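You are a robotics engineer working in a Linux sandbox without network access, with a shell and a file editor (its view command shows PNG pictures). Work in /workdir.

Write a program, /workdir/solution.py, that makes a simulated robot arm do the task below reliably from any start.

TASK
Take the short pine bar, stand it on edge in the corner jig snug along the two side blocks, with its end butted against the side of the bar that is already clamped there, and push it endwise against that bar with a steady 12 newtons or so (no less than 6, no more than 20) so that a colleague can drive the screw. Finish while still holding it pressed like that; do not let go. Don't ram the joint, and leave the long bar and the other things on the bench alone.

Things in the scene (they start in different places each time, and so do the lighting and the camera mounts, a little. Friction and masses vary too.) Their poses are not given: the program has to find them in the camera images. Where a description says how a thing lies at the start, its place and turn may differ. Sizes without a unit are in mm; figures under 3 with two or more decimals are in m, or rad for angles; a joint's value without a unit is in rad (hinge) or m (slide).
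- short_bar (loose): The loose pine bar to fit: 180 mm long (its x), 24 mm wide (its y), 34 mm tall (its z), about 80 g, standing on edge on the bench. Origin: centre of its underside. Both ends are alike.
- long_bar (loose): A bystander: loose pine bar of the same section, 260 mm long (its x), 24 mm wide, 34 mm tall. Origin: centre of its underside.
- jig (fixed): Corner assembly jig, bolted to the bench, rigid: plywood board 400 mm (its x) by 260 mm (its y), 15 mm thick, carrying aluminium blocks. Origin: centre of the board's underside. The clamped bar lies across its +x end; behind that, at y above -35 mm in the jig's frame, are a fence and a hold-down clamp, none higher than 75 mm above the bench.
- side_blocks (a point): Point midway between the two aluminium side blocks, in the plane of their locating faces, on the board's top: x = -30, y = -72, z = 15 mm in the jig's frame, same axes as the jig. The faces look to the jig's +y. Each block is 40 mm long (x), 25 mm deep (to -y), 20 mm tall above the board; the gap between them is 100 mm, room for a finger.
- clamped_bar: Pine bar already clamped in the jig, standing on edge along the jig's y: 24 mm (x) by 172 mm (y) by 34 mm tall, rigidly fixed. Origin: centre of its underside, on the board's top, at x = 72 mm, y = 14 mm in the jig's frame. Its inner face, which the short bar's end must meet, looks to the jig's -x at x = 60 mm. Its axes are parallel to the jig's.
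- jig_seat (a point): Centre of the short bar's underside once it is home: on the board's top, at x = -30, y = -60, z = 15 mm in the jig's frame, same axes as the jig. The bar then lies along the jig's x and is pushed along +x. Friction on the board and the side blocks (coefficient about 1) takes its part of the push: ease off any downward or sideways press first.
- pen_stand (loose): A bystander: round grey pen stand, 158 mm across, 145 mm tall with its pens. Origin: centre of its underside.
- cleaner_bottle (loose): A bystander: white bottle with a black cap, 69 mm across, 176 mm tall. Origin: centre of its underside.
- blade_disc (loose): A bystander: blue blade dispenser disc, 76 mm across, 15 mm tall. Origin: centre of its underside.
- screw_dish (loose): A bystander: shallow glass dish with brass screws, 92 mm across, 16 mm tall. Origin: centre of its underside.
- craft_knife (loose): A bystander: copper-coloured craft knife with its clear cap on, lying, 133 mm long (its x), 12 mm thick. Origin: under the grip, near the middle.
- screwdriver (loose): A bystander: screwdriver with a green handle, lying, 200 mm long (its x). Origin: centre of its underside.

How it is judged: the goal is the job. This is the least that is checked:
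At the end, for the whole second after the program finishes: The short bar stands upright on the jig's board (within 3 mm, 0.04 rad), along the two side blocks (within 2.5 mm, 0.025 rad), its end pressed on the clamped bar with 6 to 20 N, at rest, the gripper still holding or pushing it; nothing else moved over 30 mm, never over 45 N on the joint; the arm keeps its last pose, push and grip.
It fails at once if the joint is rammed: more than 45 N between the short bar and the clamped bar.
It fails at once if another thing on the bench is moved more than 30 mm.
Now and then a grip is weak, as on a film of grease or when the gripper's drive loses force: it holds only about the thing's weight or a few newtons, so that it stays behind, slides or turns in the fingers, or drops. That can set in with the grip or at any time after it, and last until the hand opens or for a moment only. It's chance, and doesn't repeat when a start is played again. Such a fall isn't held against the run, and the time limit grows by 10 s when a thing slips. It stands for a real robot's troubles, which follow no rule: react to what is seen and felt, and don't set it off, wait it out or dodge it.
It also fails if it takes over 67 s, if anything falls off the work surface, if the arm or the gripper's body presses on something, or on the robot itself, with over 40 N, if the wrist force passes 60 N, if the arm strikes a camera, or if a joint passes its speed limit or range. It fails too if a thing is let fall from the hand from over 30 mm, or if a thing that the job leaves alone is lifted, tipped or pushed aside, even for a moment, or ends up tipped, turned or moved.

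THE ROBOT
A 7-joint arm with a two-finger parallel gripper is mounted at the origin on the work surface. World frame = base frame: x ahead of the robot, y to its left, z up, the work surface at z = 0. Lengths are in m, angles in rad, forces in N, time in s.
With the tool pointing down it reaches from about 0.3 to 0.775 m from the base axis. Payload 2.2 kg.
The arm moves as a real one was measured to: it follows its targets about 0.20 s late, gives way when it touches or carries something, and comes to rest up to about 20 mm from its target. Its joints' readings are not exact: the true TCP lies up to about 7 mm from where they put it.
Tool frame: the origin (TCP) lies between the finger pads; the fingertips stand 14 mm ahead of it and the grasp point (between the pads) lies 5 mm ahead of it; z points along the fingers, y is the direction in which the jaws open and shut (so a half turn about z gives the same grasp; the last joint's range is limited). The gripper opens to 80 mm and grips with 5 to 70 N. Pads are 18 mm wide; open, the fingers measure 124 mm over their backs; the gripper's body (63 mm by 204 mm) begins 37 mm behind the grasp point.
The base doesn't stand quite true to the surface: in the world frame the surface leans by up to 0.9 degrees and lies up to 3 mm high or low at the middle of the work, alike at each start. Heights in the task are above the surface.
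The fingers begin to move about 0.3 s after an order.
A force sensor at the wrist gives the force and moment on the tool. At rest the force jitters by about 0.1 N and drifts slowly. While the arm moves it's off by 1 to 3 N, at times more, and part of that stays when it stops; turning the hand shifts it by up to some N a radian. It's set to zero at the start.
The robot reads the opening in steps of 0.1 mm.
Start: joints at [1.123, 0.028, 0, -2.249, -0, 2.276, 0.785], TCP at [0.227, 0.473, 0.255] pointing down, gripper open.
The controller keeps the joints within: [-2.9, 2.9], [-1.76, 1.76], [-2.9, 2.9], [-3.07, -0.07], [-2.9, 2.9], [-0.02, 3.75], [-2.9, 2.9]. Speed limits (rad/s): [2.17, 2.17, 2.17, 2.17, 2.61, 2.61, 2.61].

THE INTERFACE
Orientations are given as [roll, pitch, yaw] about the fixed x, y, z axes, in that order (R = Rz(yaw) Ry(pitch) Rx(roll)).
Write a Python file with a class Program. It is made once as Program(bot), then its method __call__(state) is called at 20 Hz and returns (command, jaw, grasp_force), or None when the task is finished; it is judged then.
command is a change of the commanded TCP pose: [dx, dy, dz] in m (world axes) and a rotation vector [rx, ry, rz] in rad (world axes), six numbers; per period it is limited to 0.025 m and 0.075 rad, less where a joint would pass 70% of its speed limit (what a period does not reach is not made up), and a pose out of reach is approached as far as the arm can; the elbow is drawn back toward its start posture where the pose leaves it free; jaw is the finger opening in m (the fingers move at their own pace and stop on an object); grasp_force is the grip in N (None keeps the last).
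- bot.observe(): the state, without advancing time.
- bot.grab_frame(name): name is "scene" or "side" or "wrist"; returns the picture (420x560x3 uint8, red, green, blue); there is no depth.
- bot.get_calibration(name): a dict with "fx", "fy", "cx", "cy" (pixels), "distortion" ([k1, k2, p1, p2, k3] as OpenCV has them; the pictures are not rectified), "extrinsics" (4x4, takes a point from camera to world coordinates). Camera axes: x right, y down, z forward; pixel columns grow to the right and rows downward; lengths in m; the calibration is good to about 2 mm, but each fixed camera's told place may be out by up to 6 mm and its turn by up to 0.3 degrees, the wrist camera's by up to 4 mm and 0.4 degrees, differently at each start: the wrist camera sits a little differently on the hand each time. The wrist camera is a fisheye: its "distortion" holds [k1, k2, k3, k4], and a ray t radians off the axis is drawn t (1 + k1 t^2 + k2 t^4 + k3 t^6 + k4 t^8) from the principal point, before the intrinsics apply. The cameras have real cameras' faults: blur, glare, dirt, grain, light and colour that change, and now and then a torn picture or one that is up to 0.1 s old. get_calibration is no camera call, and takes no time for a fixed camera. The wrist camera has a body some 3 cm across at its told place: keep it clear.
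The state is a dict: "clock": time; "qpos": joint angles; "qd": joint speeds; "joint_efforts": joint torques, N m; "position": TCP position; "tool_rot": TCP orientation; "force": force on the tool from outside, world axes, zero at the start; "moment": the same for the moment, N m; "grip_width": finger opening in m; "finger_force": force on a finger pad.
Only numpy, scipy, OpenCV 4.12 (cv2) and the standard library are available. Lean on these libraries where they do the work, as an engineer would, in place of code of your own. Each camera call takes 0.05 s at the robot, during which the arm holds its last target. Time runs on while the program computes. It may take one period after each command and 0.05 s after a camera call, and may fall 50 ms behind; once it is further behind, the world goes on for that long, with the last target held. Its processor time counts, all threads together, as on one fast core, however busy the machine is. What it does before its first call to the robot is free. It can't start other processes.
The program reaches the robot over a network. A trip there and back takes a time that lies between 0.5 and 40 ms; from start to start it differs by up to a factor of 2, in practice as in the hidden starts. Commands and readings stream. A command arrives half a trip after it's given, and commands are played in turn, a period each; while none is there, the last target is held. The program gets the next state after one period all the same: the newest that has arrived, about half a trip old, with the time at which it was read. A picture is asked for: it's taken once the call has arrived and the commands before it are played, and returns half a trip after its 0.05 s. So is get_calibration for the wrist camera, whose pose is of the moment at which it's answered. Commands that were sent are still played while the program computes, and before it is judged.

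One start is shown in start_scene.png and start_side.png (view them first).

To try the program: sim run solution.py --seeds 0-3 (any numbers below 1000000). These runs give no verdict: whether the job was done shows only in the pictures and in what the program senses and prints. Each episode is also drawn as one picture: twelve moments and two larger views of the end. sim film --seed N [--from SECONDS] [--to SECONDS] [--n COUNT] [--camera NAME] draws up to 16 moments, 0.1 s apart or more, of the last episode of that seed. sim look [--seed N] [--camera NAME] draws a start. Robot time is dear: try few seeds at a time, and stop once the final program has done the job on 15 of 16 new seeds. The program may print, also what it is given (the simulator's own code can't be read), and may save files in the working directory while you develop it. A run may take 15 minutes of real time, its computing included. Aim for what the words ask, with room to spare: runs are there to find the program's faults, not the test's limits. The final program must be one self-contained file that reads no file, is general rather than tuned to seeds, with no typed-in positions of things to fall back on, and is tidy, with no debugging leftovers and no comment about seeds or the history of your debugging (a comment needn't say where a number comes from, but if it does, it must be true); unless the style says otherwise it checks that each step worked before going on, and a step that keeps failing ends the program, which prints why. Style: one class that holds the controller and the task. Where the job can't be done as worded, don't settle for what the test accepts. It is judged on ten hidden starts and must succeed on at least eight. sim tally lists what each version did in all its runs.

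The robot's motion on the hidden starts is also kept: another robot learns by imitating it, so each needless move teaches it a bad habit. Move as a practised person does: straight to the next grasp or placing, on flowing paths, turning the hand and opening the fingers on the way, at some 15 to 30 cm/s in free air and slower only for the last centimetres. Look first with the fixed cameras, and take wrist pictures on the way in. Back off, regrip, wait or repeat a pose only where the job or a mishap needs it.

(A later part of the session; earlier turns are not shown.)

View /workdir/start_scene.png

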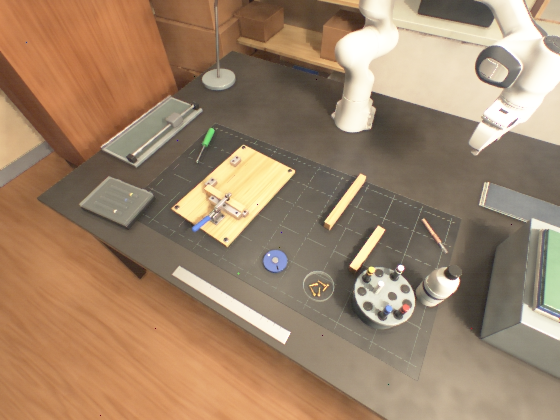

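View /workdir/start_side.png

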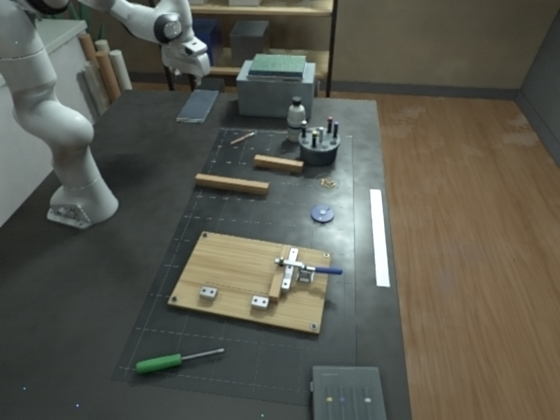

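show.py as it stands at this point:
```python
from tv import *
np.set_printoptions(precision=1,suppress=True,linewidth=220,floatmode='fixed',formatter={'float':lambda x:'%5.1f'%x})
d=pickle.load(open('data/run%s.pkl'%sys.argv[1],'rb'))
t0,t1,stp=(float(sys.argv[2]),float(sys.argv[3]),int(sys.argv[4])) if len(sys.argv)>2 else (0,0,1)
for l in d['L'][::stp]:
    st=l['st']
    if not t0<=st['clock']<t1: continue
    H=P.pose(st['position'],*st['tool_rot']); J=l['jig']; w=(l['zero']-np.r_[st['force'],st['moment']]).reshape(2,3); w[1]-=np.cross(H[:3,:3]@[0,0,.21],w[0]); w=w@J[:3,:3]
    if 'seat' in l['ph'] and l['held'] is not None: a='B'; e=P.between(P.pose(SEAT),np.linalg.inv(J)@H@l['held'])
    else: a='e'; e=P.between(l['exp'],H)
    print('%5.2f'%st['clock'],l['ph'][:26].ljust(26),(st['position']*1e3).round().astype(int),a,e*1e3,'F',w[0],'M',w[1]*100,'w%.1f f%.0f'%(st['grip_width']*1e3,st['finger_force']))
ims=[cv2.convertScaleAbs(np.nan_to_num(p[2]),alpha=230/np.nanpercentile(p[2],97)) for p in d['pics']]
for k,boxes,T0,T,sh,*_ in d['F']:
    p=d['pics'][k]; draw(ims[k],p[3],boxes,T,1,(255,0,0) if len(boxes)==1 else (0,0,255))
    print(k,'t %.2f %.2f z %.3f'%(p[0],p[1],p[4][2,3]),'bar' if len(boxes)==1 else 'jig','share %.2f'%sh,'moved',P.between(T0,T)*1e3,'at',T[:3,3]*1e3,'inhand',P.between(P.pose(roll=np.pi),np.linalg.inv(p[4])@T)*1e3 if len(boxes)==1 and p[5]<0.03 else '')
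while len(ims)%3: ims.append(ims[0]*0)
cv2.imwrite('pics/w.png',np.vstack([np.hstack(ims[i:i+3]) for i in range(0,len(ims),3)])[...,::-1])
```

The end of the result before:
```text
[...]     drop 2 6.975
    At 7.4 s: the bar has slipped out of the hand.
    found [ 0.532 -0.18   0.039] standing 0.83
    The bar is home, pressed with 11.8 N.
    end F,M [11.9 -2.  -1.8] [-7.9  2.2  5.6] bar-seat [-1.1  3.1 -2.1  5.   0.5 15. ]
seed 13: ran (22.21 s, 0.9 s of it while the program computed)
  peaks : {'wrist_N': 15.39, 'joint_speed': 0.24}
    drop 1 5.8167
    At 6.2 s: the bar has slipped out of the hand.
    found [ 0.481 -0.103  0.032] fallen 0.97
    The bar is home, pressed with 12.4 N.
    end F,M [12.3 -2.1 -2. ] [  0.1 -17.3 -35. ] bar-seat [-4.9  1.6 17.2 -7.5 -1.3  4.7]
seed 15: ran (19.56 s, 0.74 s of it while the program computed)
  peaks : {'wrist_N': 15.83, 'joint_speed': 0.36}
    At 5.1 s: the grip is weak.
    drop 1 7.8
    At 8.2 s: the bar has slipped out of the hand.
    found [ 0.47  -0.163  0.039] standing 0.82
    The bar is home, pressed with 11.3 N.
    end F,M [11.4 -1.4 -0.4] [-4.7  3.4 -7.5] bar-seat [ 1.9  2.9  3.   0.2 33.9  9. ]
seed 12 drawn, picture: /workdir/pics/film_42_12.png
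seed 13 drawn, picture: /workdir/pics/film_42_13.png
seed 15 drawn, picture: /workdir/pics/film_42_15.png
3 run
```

```bash
cd /workdir; python3 show.py 13 10.4 21 3 | cut -c1-185 | grep -v share; python3 show.py 15 4.7 20 3 | cut -c1-185 | awk '$1<6.8 || $1>13.3' | grep -v 'jig share'
```

View /workdir/pics/film_42_13.png

```text
10.40 pick:162/close:244/wait:56 [ 485 -101   41] e [  0.7  -0.1  -0.8   1.8   0.8  -1.1] F [ -0.5   0.2   0.0] M [ -9.2 -11.4   1.4] w34.3 f0
10.55 pick:164/stand_up:317/rele [ 485 -101   41] e [  0.7  -0.1  -0.7   3.0   0.4  -1.9] F [ -0.5   0.5   0.2] M [-12.6 -10.4  -0.6] w33.7 f50
10.70 pick:164/stand_up:317/rele [ 485 -101   41] e [  0.7  -0.1  -0.6   3.8   0.2  -2.4] F [ -0.7   0.5   0.5] M [-13.1 -16.4   0.6] w33.7 f50
10.85 pick:164/stand_up:319/foll [ 485 -101   42] e [  0.9  -0.1  -0.5   3.7  -0.7  -2.4] F [ -0.9   0.2   0.2] M [ -7.1 -20.5   0.5] w39.8 f0
11.00 pick:164/stand_up:319/foll [ 486 -101   43] e [  1.5  -0.2  -1.9   2.9  -2.5  -0.6] F [ -0.6   0.3   0.5] M [ -8.2 -12.7   2.1] w49.4 f0
11.15 pick:164/stand_up:319/foll [ 487 -101   45] e [  3.0  -0.1  -4.1  -0.6  -6.3   5.0] F [ -0.8   0.3   0.7] M [ -9.9 -18.5   0.5] w49.9 f0
11.30 pick:164/stand_up:319/foll [ 488 -100   52] e [  4.1   1.0  -4.4  -1.7  -7.2   4.4] F [ -0.9  -0.5  -0.5] M [  5.8 -20.8   1.6] w50.0 f0
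11.45 pick:164/stand_up:319/foll [ 488 -100   60] e [  5.0   4.0  -1.7  -1.1  -7.2   5.5] F [ -1.1  -0.6  -0.0] M [  2.8 -22.9   0.2] w50.0 f0
11.60 pick:164/stand_up:319/foll [ 486 -106   66] e [  4.4   3.6   2.7  -1.0  -8.7  -1.3] F [ -0.6  -0.1  -0.1] M [ -2.8 -11.6   1.0] w50.0 f0
11.75 pick:164/stand_up:320/wait [ 481 -115   67] e [  1.1  -0.8   2.8  -0.5  -6.3  -8.1] F [ -0.4   0.2   0.3] M [ -4.4 -10.4   0.2] w50.0 f0
11.90 pick:164/stand_up:320/wait [ 476 -122   65] e [ -2.8  -4.8   1.3   0.8  -0.7 -11.8] F [ -0.9   1.0   0.5] M [-17.3 -21.0   0.6] w50.0 f0
12.05 pick:164/stand_up:320/wait [ 476 -122   64] e [ -3.1  -3.4   0.7   1.1   1.1  -7.7] F [ -1.0   1.3   0.6] M [-27.4 -20.7   0.1] w50.0 f0
12.20 pick:164/stand_up:320/wait [ 477 -118   64] e [ -2.2   0.9   0.5   2.3   1.4   2.6] F [ -0.7  -0.1  -0.2] M [ -3.6 -15.3   0.2] w50.0 f0
12.35 pick:164/stand_up:320/wait [ 478 -116   64] e [ -1.3   3.2   0.5   2.7   1.0   8.8] F [ -0.5  -0.0   0.3] M [ -2.5 -13.2   0.6] w50.0 f0
12.50 pick:164/stand_up:320/wait [ 479 -116   64] e [  0.0   3.1   0.6   2.0  -0.2  10.1] F [ -0.9   0.2  -0.0] M [ -6.5 -17.5   0.3] w50.0 f0
12.65 pick:164/stand_up:320/wait [ 480 -116   64] e [  0.8   2.8   0.4   1.7  -0.8   7.8] F [ -1.1   0.4   0.1] M [-12.3 -24.3   0.0] w50.0 f0
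12.80 pick:164/stand_up:320/wait [ 480 -117   63] e [  0.9   1.6   0.1   1.6  -0.9   2.2] F [ -0.7   0.1  -0.0] M [ -5.5 -14.6   0.3] w50.0 f0
12.95 pick:164/stand_up:320/wait [ 479 -119   63] e [  0.5  -0.3   0.0   1.4  -0.7  -1.6] F [ -0.5   0.2  -0.5] M [ -4.8 -11.5   1.4] w50.0 f0
13.10 pick:164/stand_up:320/wait [ 479 -121   63] e [  0.1  -1.8   0.0   0.9  -0.6  -3.0] F [ -0.8   0.9  -0.3] M [-19.2 -17.5   0.3] w50.0 f0
13.25 pick:164/stand_up:325      [ 479 -121   63] e [  0.1  -1.8   0.0   0.7  -0.5  -2.1] F [  0.0   0.0  -0.1] M [ -1.2   1.0  -0.5] w50.0 f0
13.40 pick:164/stand_up:325      [ 479 -120   63] e [  0.3  -0.7  -0.1   0.5  -0.2  -2.8] F [ -0.4   0.1   0.2] M [ -1.9  -7.7   0.4] w50.0 f0
13.55 pick:164/stand_up:325      [ 479 -118   62] e [ -0.2   0.6  -1.7   1.9   2.6  -3.7] F [ -0.2   0.0   0.2] M [ -3.0  -4.0   0.2] w50.0 f0
13.70 pick:164/stand_up:325      [ 478 -118   59] e [ -0.9   1.2  -4.5   4.0   4.9  -3.8] F [ -0.3  -0.6  -0.3] M [  9.6  -4.6  -0.0] w50.0 f0
13.85 pick:164/stand_up:325      [ 478 -118   56] e [ -0.8   0.8  -6.9   5.3   3.2  -5.1] F [  0.4  -0.7  -3.1] M [ -1.5 -17.4  -4.2] w50.0 f2
14.00 pick:164/stand_up:331/foll [ 478 -118   56] e [ -0.0  -0.6   0.0  -0.8   0.1   2.6] F [  1.3  -0.7  -4.1] M [ -6.8  -3.8  -3.7] w50.0 f2
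14.15 pick:164/stand_up:331/foll [ 479 -118   57] e [  0.2  -2.6   0.1  -2.2  -1.4   3.9] F [  1.5   0.4  -3.5] M [ -6.5  -5.1  -4.3] w50.0 f2
14.30 pick:164/stand_up:331/foll [ 479 -117   57] e [  0.7  -5.0   0.4  -4.2  -4.0   2.0] F [  0.8   1.6  -3.3] M [-13.3  -4.1  -4.5] w50.0 f2
14.45 pick:164/stand_up:331/foll [ 480 -115   57] e [  1.3  -7.0   1.0  -5.4  -7.5   1.1] F [  0.3   2.2  -5.0] M [-11.4 -14.3  -2.2] w49.9 f3
14.60 pick:164/stand_up:331/foll [ 481 -111   57] e [  2.3  -7.2   2.2  -5.7  -9.6   1.1] F [  0.4   3.5  -7.7] M [-24.9 -30.0  -6.5] w49.9 f4
14.75 pick:164/stand_up:331/foll [ 482 -107   57] e [  3.2  -7.5   4.2  -6.3 -10.2   2.6] F [  4.0   4.2 -14.3] M [-34.6 -13.0 -14.8] w49.9 f7
14.90 pick:164/stand_up:331/foll [ 483 -101   57] e [  3.3  -5.4   6.2  -4.7  -9.6   4.3] F [  3.4   1.1 -13.3] M [-42.0  -8.6  -7.7] w50.0 f6
15.05 pick:164/stand_up:331/foll [482 -89  54] e [  2.6   2.9   3.8  -0.3  -5.9   6.3] F [ -1.1  -0.2  -0.6] M [ -8.6 -13.9   2.6] w50.0 f0
15.20 pick:164/stand_up:331/foll [478 -80  43] e [ -1.7   6.8  -5.8   1.4   6.2   6.5] F [  0.7  -0.0   1.8] M [ -5.1  13.6   0.2] w50.0 f0
15.35 pick:164/stand_up:331/foll [476 -78  38] e [ -3.5   4.8 -10.6   1.5  11.2   4.6] F [  0.2  -0.3   0.7] M [  4.4   2.2   0.2] w50.0 f0
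15.50 pick:164/stand_up:331/foll [477 -77  39] e [ -2.9   1.3  -9.5   1.3   9.6   2.4] F [  0.1  -0.6   0.7] M [ 10.9   4.7   1.6] w50.0 f0
15.65 pick:164/stand_up:333/foll [479 -75  42] e [ -1.1  -0.2  -6.5   0.6   4.0   1.5] F [ -0.2   0.3   0.8] M [ -7.2  -3.1  -0.4] w50.0 f0
15.80 pick:164/stand_up:333/foll [481 -73  45] e [ -0.0   0.0  -1.9   0.0  -1.8   1.5] F [ -1.0  -0.4  -0.2] M [  5.6 -15.2  -0.2] w50.0 f0
15.95 pick:164/stand_up:333/foll [482 -72  45] e [ -0.8   0.2   1.4   0.4  -2.8   1.1] F [  0.3  -0.5   0.4] M [  8.4   6.6   1.7] w50.0 f0
16.10 pick:164/stand_up:334/clos [483 -72  43] e [ -0.9  -0.0   1.6   0.7  -1.0   0.1] F [ -0.6  -0.2   0.1] M [  1.4 -10.5  -0.5] w50.0 f0
16.25 pick:164/stand_up:334/clos [484 -72  40] e [ -0.8  -0.2   0.2   0.9   1.5  -0.4] F [  0.2   0.0   0.8] M [ -2.0   5.6   0.3] w50.0 f0
16.40 pick:164/stand_up:334/clos [484 -72  39] e [ -0.5  -0.3  -0.3   0.9   2.2  -0.6] F [ -0.1  -0.3   0.4] M [  4.7  -2.9  -0.1] w43.8 f0
16.55 pick:164/stand_up:334/clos [484 -72  39] e [ -0.2  -0.3  -0.2   0.9   1.8  -0.7] F [ -0.1  -0.3   0.3] M [  5.4  -2.8   0.6] w29.4 f0
16.70 carry:181                  [485 -72  39] e [ -0.2  -0.1  -0.8   1.0   1.6  -0.6] F [ -0.3  -0.1   0.1] M [  1.4  -6.0  -0.4] w23.7 f50
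16.85 carry:181                  [485 -72  40] e [ -0.1   0.2  -5.4   0.9   1.3  -0.5] F [  0.2  -0.1   0.9] M [  2.4   3.3  -0.1] w23.7 f50
17.00 carry:181                  [486 -72  44] e [  0.5   4.4  -8.2   0.4   0.6   1.2] F [  0.2  -0.5   0.6] M [  6.7   4.9  -0.9] w23.7 f50
17.15 carry:181                  [487 -77  53] e [  0.8  13.0  -4.2   1.0  -0.0  16.8] F [  1.3  -0.9   0.2] M [  7.5  25.2   0.2] w23.7 f50
17.30 carry:181                  [490 -97  60] e [  0.8  14.6   0.2  -1.5   0.1  37.4] F [ -1.2  -0.3  -0.5] M [  5.6 -21.0  -0.7] w23.7 f50
17.45 carry:181                  [ 490 -128   64] e [ -0.8   4.8   2.7  -7.0   1.0   9.8] F [  0.4   2.7   0.8] M [-37.8  11.1   0.0] w23.7 f50
17.60 carry:181                  [ 491 -151   63] e [ -1.8  -2.5   4.0  -8.8   1.3  -4.5] F [ -0.2   0.4   0.3] M [ -0.5  -3.7   0.3] w23.7 f50
17.75 carry:181                  [ 492 -163   60] e [ -2.1  -5.7   4.5  -9.1   2.4  -4.8] F [ -0.6   1.0  -0.8] M [-22.8 -10.8  -1.2] w23.7 f50
17.90 seat:211/feel:232          [ 494 -165   59] B [ -7.3   4.2  15.9  -8.9  -2.8  -0.9] F [  1.4  -0.3  -5.4] M [ 12.2  26.0   2.0] w23.7 f50
18.05 seat:211/feel:232          [ 494 -165   59] B [ -6.6   4.6  16.1  -8.5  -2.7   0.7] F [  0.8  -1.1  -3.8] M [  4.4  16.1  -3.6] w23.7 f50
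18.20 seat:211/feel:232          [ 494 -167   60] B [ -6.6   3.2  16.3  -8.3  -1.4   2.0] F [ -0.1  -1.5  -2.8] M [ -4.1  12.4  -1.7] w23.7 f50
18.35 seat:212/feel:232          [ 494 -167   60] B [ -6.7   2.8  16.3  -7.6  -1.3   0.9] F [ -0.5  -5.0  -3.0] M [  8.4  15.7  19.2] w23.7 f50
18.50 seat:212/feel:232          [ 494 -167   60] B [ -6.6   2.7  16.4  -7.2   0.0  -0.4] F [ -0.3  -3.8  -1.3] M [ -2.0  11.3  14.4] w23.7 f50
18.65 seat:212/feel:232          [ 495 -167   60] B [ -5.9   2.6  16.9  -6.6   5.5  -3.1] F [  0.1  -0.6  -1.5] M [  4.8  -2.3   1.2] w23.7 f50
18.80 seat:212/feel:232          [ 495 -168   60] B [ -5.5   2.4  17.0  -5.9   8.7  -3.0] F [  3.9  -1.3  -3.9] M [  3.9  13.4  -8.5] w23.7 f50
18.95 seat:212/feel:232          [ 495 -168   60] B [ -5.3   2.0  17.0  -3.4   9.3   0.3] F [  5.7  -1.9  -4.1] M [  9.8  10.6 -17.4] w23.7 f50
19.10 seat:212/feel:232          [ 495 -168   60] B [ -5.2   1.9  17.1  -2.3   9.0   1.5] F [  7.6  -1.5  -4.6] M [  8.7  10.1 -20.4] w23.7 f50
19.25 seat:212/feel:232          [ 495 -168   60] B [ -5.1   1.8  17.1  -2.3   8.9   1.5] F [  9.6  -1.8  -4.6] M [ 10.7  15.3 -20.9] w23.7 f50
19.40 seat:212/feel:232          [ 495 -168   60] B [ -5.1   1.8  17.1  -2.3   8.8   1.5] F [ 10.7  -1.8  -4.7] M [ 11.0  14.4 -22.8] w23.7 f50
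19.55 seat:212/feel:232          [ 495 -168   61] B [ -5.0   1.8  17.3  -2.9   8.3   2.7] F [ 11.9  -1.1  -2.9] M [ 11.5   9.8 -18.6] w23.7 f50
19.70 seat:212/feel:232          [ 496 -168   61] B [ -4.9   1.8  17.4  -4.0   6.4   4.5] F [ 11.2  -0.4  -1.5] M [  8.9  -2.7 -12.4] w23.7 f50
19.85 seat:212/feel:232          [ 495 -168   60] B [ -4.9   1.7  17.2  -5.4  -1.0   5.4] F [ 10.9  -0.7  -2.2] M [  7.4 -16.6 -10.5] w23.7 f50
20.00 seat:212/feel:232          [ 495 -168   60] B [ -4.9   1.7  17.2  -5.5  -1.8   5.4] F [ 10.9  -1.1  -2.5] M [  2.6 -21.9 -16.5] w23.7 f50
20.15 seat:212/feel:232          [ 495 -168   60] B [ -4.9   1.7  17.2  -5.6  -1.7   5.6] F [ 11.6  -0.7  -1.4] M [  1.7 -13.4 -16.5] w23.7 f50
20.30 seat:212/feel:232          [ 495 -168   60] B [ -4.9   1.6  17.2  -6.1  -1.4   6.0] F [ 11.0  -0.7  -0.1] M [  6.5 -17.8 -14.8] w23.7 f50
20.45 seat:212/feel:232          [ 495 -168   60] B [ -4.9   1.6  17.2  -6.1  -1.5   5.9] F [ 11.2  -1.4  -1.1] M [  3.5 -21.4 -21.3] w23.7 f50
20.60 seat:212/feel:232          [ 496 -168   60] B [ -4.8   1.6  17.2  -6.1  -1.5   5.4] F [ 12.3  -1.5  -2.1] M [  1.8 -20.7 -26.4] w23.7 f50
20.75 seat:212/feel:232          [ 496 -168   60] B [ -4.8   1.6  17.2  -6.6  -1.5   5.1] F [ 12.2  -1.6  -2.0] M [ -2.4 -23.3 -30.1] w23.7 f50
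 4.75 pick:162/close:244/wait:56 [484  26  29] e [  0.7   0.4  -0.9   3.9   0.3   2.5] F [  0.1  -0.3   0.0] M [  7.2   1.7  -1.4] w29.4 f0
 4.90 carry:181                  [484  26  29] e [  1.0   0.8  -1.2   0.3  -0.4   5.5] F [ -0.5  -0.2   0.6] M [  2.9 -10.9   0.9] w23.8 f50
 5.05 carry:181                  [485  27  30] e [  1.5   1.3  -5.7  -2.9  -1.9   3.7] F [ -0.1   0.4   0.2] M [ -9.4  -4.8   0.5] w23.9 f13
 5.20 put_back:263/follow:557    [486  28  36] e [  3.0   2.5  -5.6  -4.0  -4.1   3.7] F [  0.0  -0.1   0.7] M [ -0.5  -2.5  -1.2] w23.9 f12
 5.35 put_back:263/follow:557    [488  28  42] e [  5.1   2.5   3.5  -0.0 -11.8   1.4] F [ -1.1  -0.1  -1.0] M [ -3.8 -12.3   0.1] w23.9 f12
 5.50 put_back:264/release:249/w [486  26  38] e [  2.9   0.7   4.4   6.5  -3.7  -6.1] F [  0.3   0.1  -0.2] M [ -2.4   4.0  -0.1] w23.9 f12
 5.65 put_back:264/release:249/w [483  24  32] e [  0.2  -1.0   1.1   7.4   4.2  -8.2] F [  0.0  -0.1   0.6] M [  4.2   0.1   1.5] w23.9 f12
 5.80 put_back:264/release:249/w [482  24  30] e [ -0.7  -1.4  -0.5   3.0   5.9   1.9] F [  0.7   0.2   0.5] M [ -6.0  16.1  -0.7] w23.9 f12
 5.95 put_back:265/close:244/wai [483  24  30] e [ -0.2  -1.1  -0.1  -0.8   3.7   9.8] F [  0.3   0.6  -0.3] M [-15.1   7.3  -1.2] w34.8 f0
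 6.10 put_back:265/close:244/wai [483  24  30] e [  0.3  -0.9   0.2  -2.9   1.6   4.3] F [  0.5   0.3  -0.4] M [ -9.0  10.6  -1.0] w48.1 f0
 6.25 put_back:265/close:244/wai [483  25  30] e [  0.5  -0.3   0.3  -3.6   0.4  -1.7] F [ -0.0  -0.1  -0.9] M [  1.6  -0.4   0.9] w47.7 f0
 6.40 put_back:265/close:244/wai [483  26  30] e [  0.4   1.0   0.2  -3.0   0.0  -2.7] F [ -0.1   0.3  -0.4] M [ -7.9  -3.9   1.2] w34.3 f0
 6.55 carry:181                  [484  27  30] e [  0.6   1.8  -0.0  -0.8  -1.1  -1.0] F [  1.2   0.2  -4.2] M [ -7.5   6.6   0.9] w23.8 f50
 6.70 carry:181                  [484  27  30] e [  0.7   1.2  -3.0   0.6  -1.8   0.9] F [ -0.3   0.1   0.4] M [ -4.4  -4.1  -1.2] w23.8 f50
13.41 carry:181                  [ 473 -233   68] e [ -1.4   6.9   3.2  -5.5  -2.0  62.9] F [  1.7  -0.8   1.2] M [ 10.7  34.8   1.7] w23.7 f50
13.56 carry:181                  [ 474 -252   68] e [ -1.3   9.7   3.3  -5.5  -2.7  17.8] F [  0.7   0.2   2.1] M [-13.1  14.1   2.3] w23.7 f50
13.71 carry:181                  [ 473 -275   67] e [ -2.0   4.4   3.8  -6.3  -2.6  11.3] F [ -1.5   1.3   1.3] M [-21.5 -28.6  -0.2] w23.7 f50
13.86 carry:181                  [ 472 -293   65] e [ -3.4  -3.1   4.8  -8.1  -1.6  -2.9] F [ -0.5  -0.2  -1.1] M [ 15.7 -10.4  -0.0] w23.7 f50
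14.01 seat:210/feel:232          [ 472 -300   60] B [ -9.4   4.8  14.1  -4.6  -2.7  -3.4] F [  0.1  -0.0  -0.2] M [  1.0   2.2   0.5] w23.7 f50
14.16 seat:210/feel:232          [ 474 -297   54] B [ -8.6   7.9   7.7   0.8   1.5   0.2] F [ -0.2  -0.6   0.3] M [  5.7  -4.1  -0.3] w23.7 f50
14.31 seat:210/feel:232          [ 476 -295   51] B [ -7.6  10.6   4.6   3.6   2.0   3.9] F [  1.3   0.4  -5.7] M [ -2.1 -62.1  -5.4] w23.7 f50
14.46 seat:210/feel:232          [ 476 -296   51] B [ -7.2  10.3   5.0   6.3   3.1   2.7] F [  1.3  -0.4  -4.3] M [  2.2 -33.6   2.3] w23.7 f50
14.61 seat:210/feel:232          [ 477 -296   51] B [ -6.6  10.3   4.6   4.5  11.1   4.1] F [  0.8  -0.6  -2.9] M [  6.5 -22.7   0.8] w23.7 f50
14.76 seat:210/feel:232          [ 477 -296   50] B [ -6.0  10.0   3.6   0.2  13.8   2.3] F [  1.3  -0.4  -5.3] M [-11.4 -46.6   4.3] w23.7 f50
14.91 seat:210/feel:232          [ 477 -296   50] B [ -6.0  10.0   3.7  -1.9  18.3   1.4] F [  0.8  -0.5  -3.7] M [ -8.6 -24.9   3.2] w23.7 f50
15.06 seat:210/feel:232          [ 477 -297   49] B [ -5.8   9.8   2.9  -3.3  25.9   1.0] F [ -0.1  -1.4  -4.2] M [ -4.8 -38.7   8.2] w23.7 f50
15.21 seat:211/feel:232          [ 477 -297   49] B [ -5.6   8.9   2.7  -3.5  30.9   0.8] F [  0.2  -1.1  -3.7] M [ -4.4 -21.7   2.3] w23.7 f50
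15.36 seat:211/feel:232          [ 477 -299   49] B [ -5.6   6.8   2.8  -4.0  33.1   1.0] F [ -0.3  -1.2  -2.1] M [  3.3 -15.3   2.8] w23.7 f50
15.51 seat:211/feel:232          [ 475 -303   49] B [ -6.1   3.2   2.7   0.1  32.4  -0.1] F [  0.8  -3.4  -3.2] M [  6.3  -3.7 -27.3] w23.7 f50
15.66 seat:211/feel:232          [ 475 -303   49] B [ -6.1   3.0   2.7   4.0  32.9   1.7] F [  1.8  -4.9  -4.9] M [ -0.2  -5.4 -20.4] w23.7 f50
15.81 seat:212/feel:232          [ 475 -303   49] B [ -6.2   2.5   2.6   1.2  33.9   8.3] F [ -0.7  -4.7  -2.0] M [  1.4  -4.9  -7.1] w23.7 f50
15.96 seat:212/feel:232          [ 475 -303   49] B [ -6.1   2.6   2.7  -0.0  34.1  11.0] F [  1.3  -4.3  -1.4] M [ -8.1  -1.1  14.5] w23.7 f50
16.11 seat:212/feel:232          [ 476 -303   49] B [ -5.2   2.7   2.7  -3.0  34.3   8.5] F [  1.4  -3.2  -1.4] M [ -0.3   0.3  -9.2] w23.7 f50
16.26 seat:212/feel:232          [ 479 -304   49] B [ -1.7   2.9   3.0  -4.4  30.1   9.2] F [  0.6  -2.2  -1.2] M [  7.1 -14.1  -1.9] w23.7 f50
16.41 seat:212/feel:232          [ 482 -305   49] B [  1.5   2.9   3.1  -1.1  29.9   8.9] F [  3.8  -1.5  -2.1] M [  7.8   6.5  -7.9] w23.7 f50
16.56 seat:212/feel:232          [ 482 -305   49] B [  1.6   2.8   2.8   5.3  36.7   7.2] F [  6.2  -2.1  -2.6] M [  5.7  10.1 -21.5] w23.7 f50
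16.71 seat:212/feel:232          [ 482 -305   49] B [  1.7   2.8   2.8   6.9  36.9   8.5] F [ 11.1  -3.0  -9.6] M [  4.2   9.3 -11.4] w23.7 f50
16.86 seat:212/feel:232          [ 483 -305   49] B [  1.7   2.7   2.9   4.8  37.3   9.4] F [  9.0  -2.6  -3.8] M [ -8.2   7.0  -4.6] w23.7 f50
17.01 seat:212/feel:232          [ 483 -305   49] B [  1.8   2.8   2.9   0.9  38.3   9.5] F [  8.1  -2.0  -1.3] M [ -7.0  15.2  -1.0] w23.7 f50
17.16 seat:212/feel:232          [ 483 -305   49] B [  1.9   2.8   2.9  -0.2  38.5   9.3] F [ 10.0  -1.4  -1.2] M [ -7.5  15.8  -5.0] w23.7 f50
17.31 seat:212/feel:232          [ 483 -305   49] B [  1.9   2.8   2.9   0.4  38.4   9.0] F [ 11.5  -1.0  -1.6] M [ -2.9  17.0  -8.8] w23.7 f50
17.46 seat:212/feel:232          [ 483 -305   49] B [  1.9   2.8   2.9   3.4  37.6   8.4] F [ 15.0  -2.1  -7.3] M [  2.7  14.3 -16.3] w23.7 f50
17.61 seat:212/feel:232          [ 483 -305   49] B [  1.9   2.8   3.0   5.6  36.4   8.8] F [ 12.0  -2.0  -1.4] M [ -0.6  11.6 -11.6] w23.7 f50
17.76 seat:212/feel:232          [ 483 -305   49] B [  1.9   2.8   3.0   3.9  33.4  10.6] F [ 10.7  -2.1  -0.4] M [ -4.5  -4.7   7.4] w23.7 f50
17.91 seat:212/feel:232          [ 483 -305   49] B [  1.9   2.8   2.9   3.1  33.2  10.0] F [ 11.0  -2.2  -0.7] M [ -4.2  -3.4   1.2] w23.7 f50
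18.06 seat:212/feel:232          [ 483 -305   49] B [  1.9   2.9   3.0   1.2  33.7   9.0] F [ 11.0  -1.9  -0.2] M [ -2.8   3.5 -10.4] w23.7 f50
18.21                            [ 483 -305   49] e [  0.0   0.0   0.0   0.0   0.0   0.0] F [ 11.2  -1.5  -0.4] M [ -4.1   1.6 -10.1] w23.7 f50
0 t 3.14 3.19 z 0.124 bar share 1.00 moved [  2.6  -5.7   5.1  -0.1  -0.3 -15.1] at [482.5  19.4  26.1] inhand 
1 t 3.29 3.35 z 0.098 bar share 1.00 moved [  0.0   0.9  -1.3   0.0   0.1   2.4] at [482.6  20.2  24.7] inhand 
2 t 6.90 6.95 z 0.036 bar share 1.00 moved [ -2.7   0.1  -0.0   0.0   0.0   0.0] at [480.3  19.4  30.8] inhand [ -7.0  -2.7   5.2   0.0   0.7   0.0]
3 t 9.20 9.57 z 0.219 bar share 0.82 moved [ -0.5   1.0  -0.1   0.0   0.1   5.5] at [469.7 -163.5  38.7] inhand 
4 t 10.65 10.70 z 0.142 bar share 0.89 moved [ -0.4   1.9   0.8   0.0   0.1   3.6] at [469.3 -161.5  39.5] inhand 
5 t 10.80 10.86 z 0.116 bar share 0.81 moved [  0.2   0.4  -1.3   0.0   0.1   6.6] at [469.5 -161.2  38.1] inhand
```

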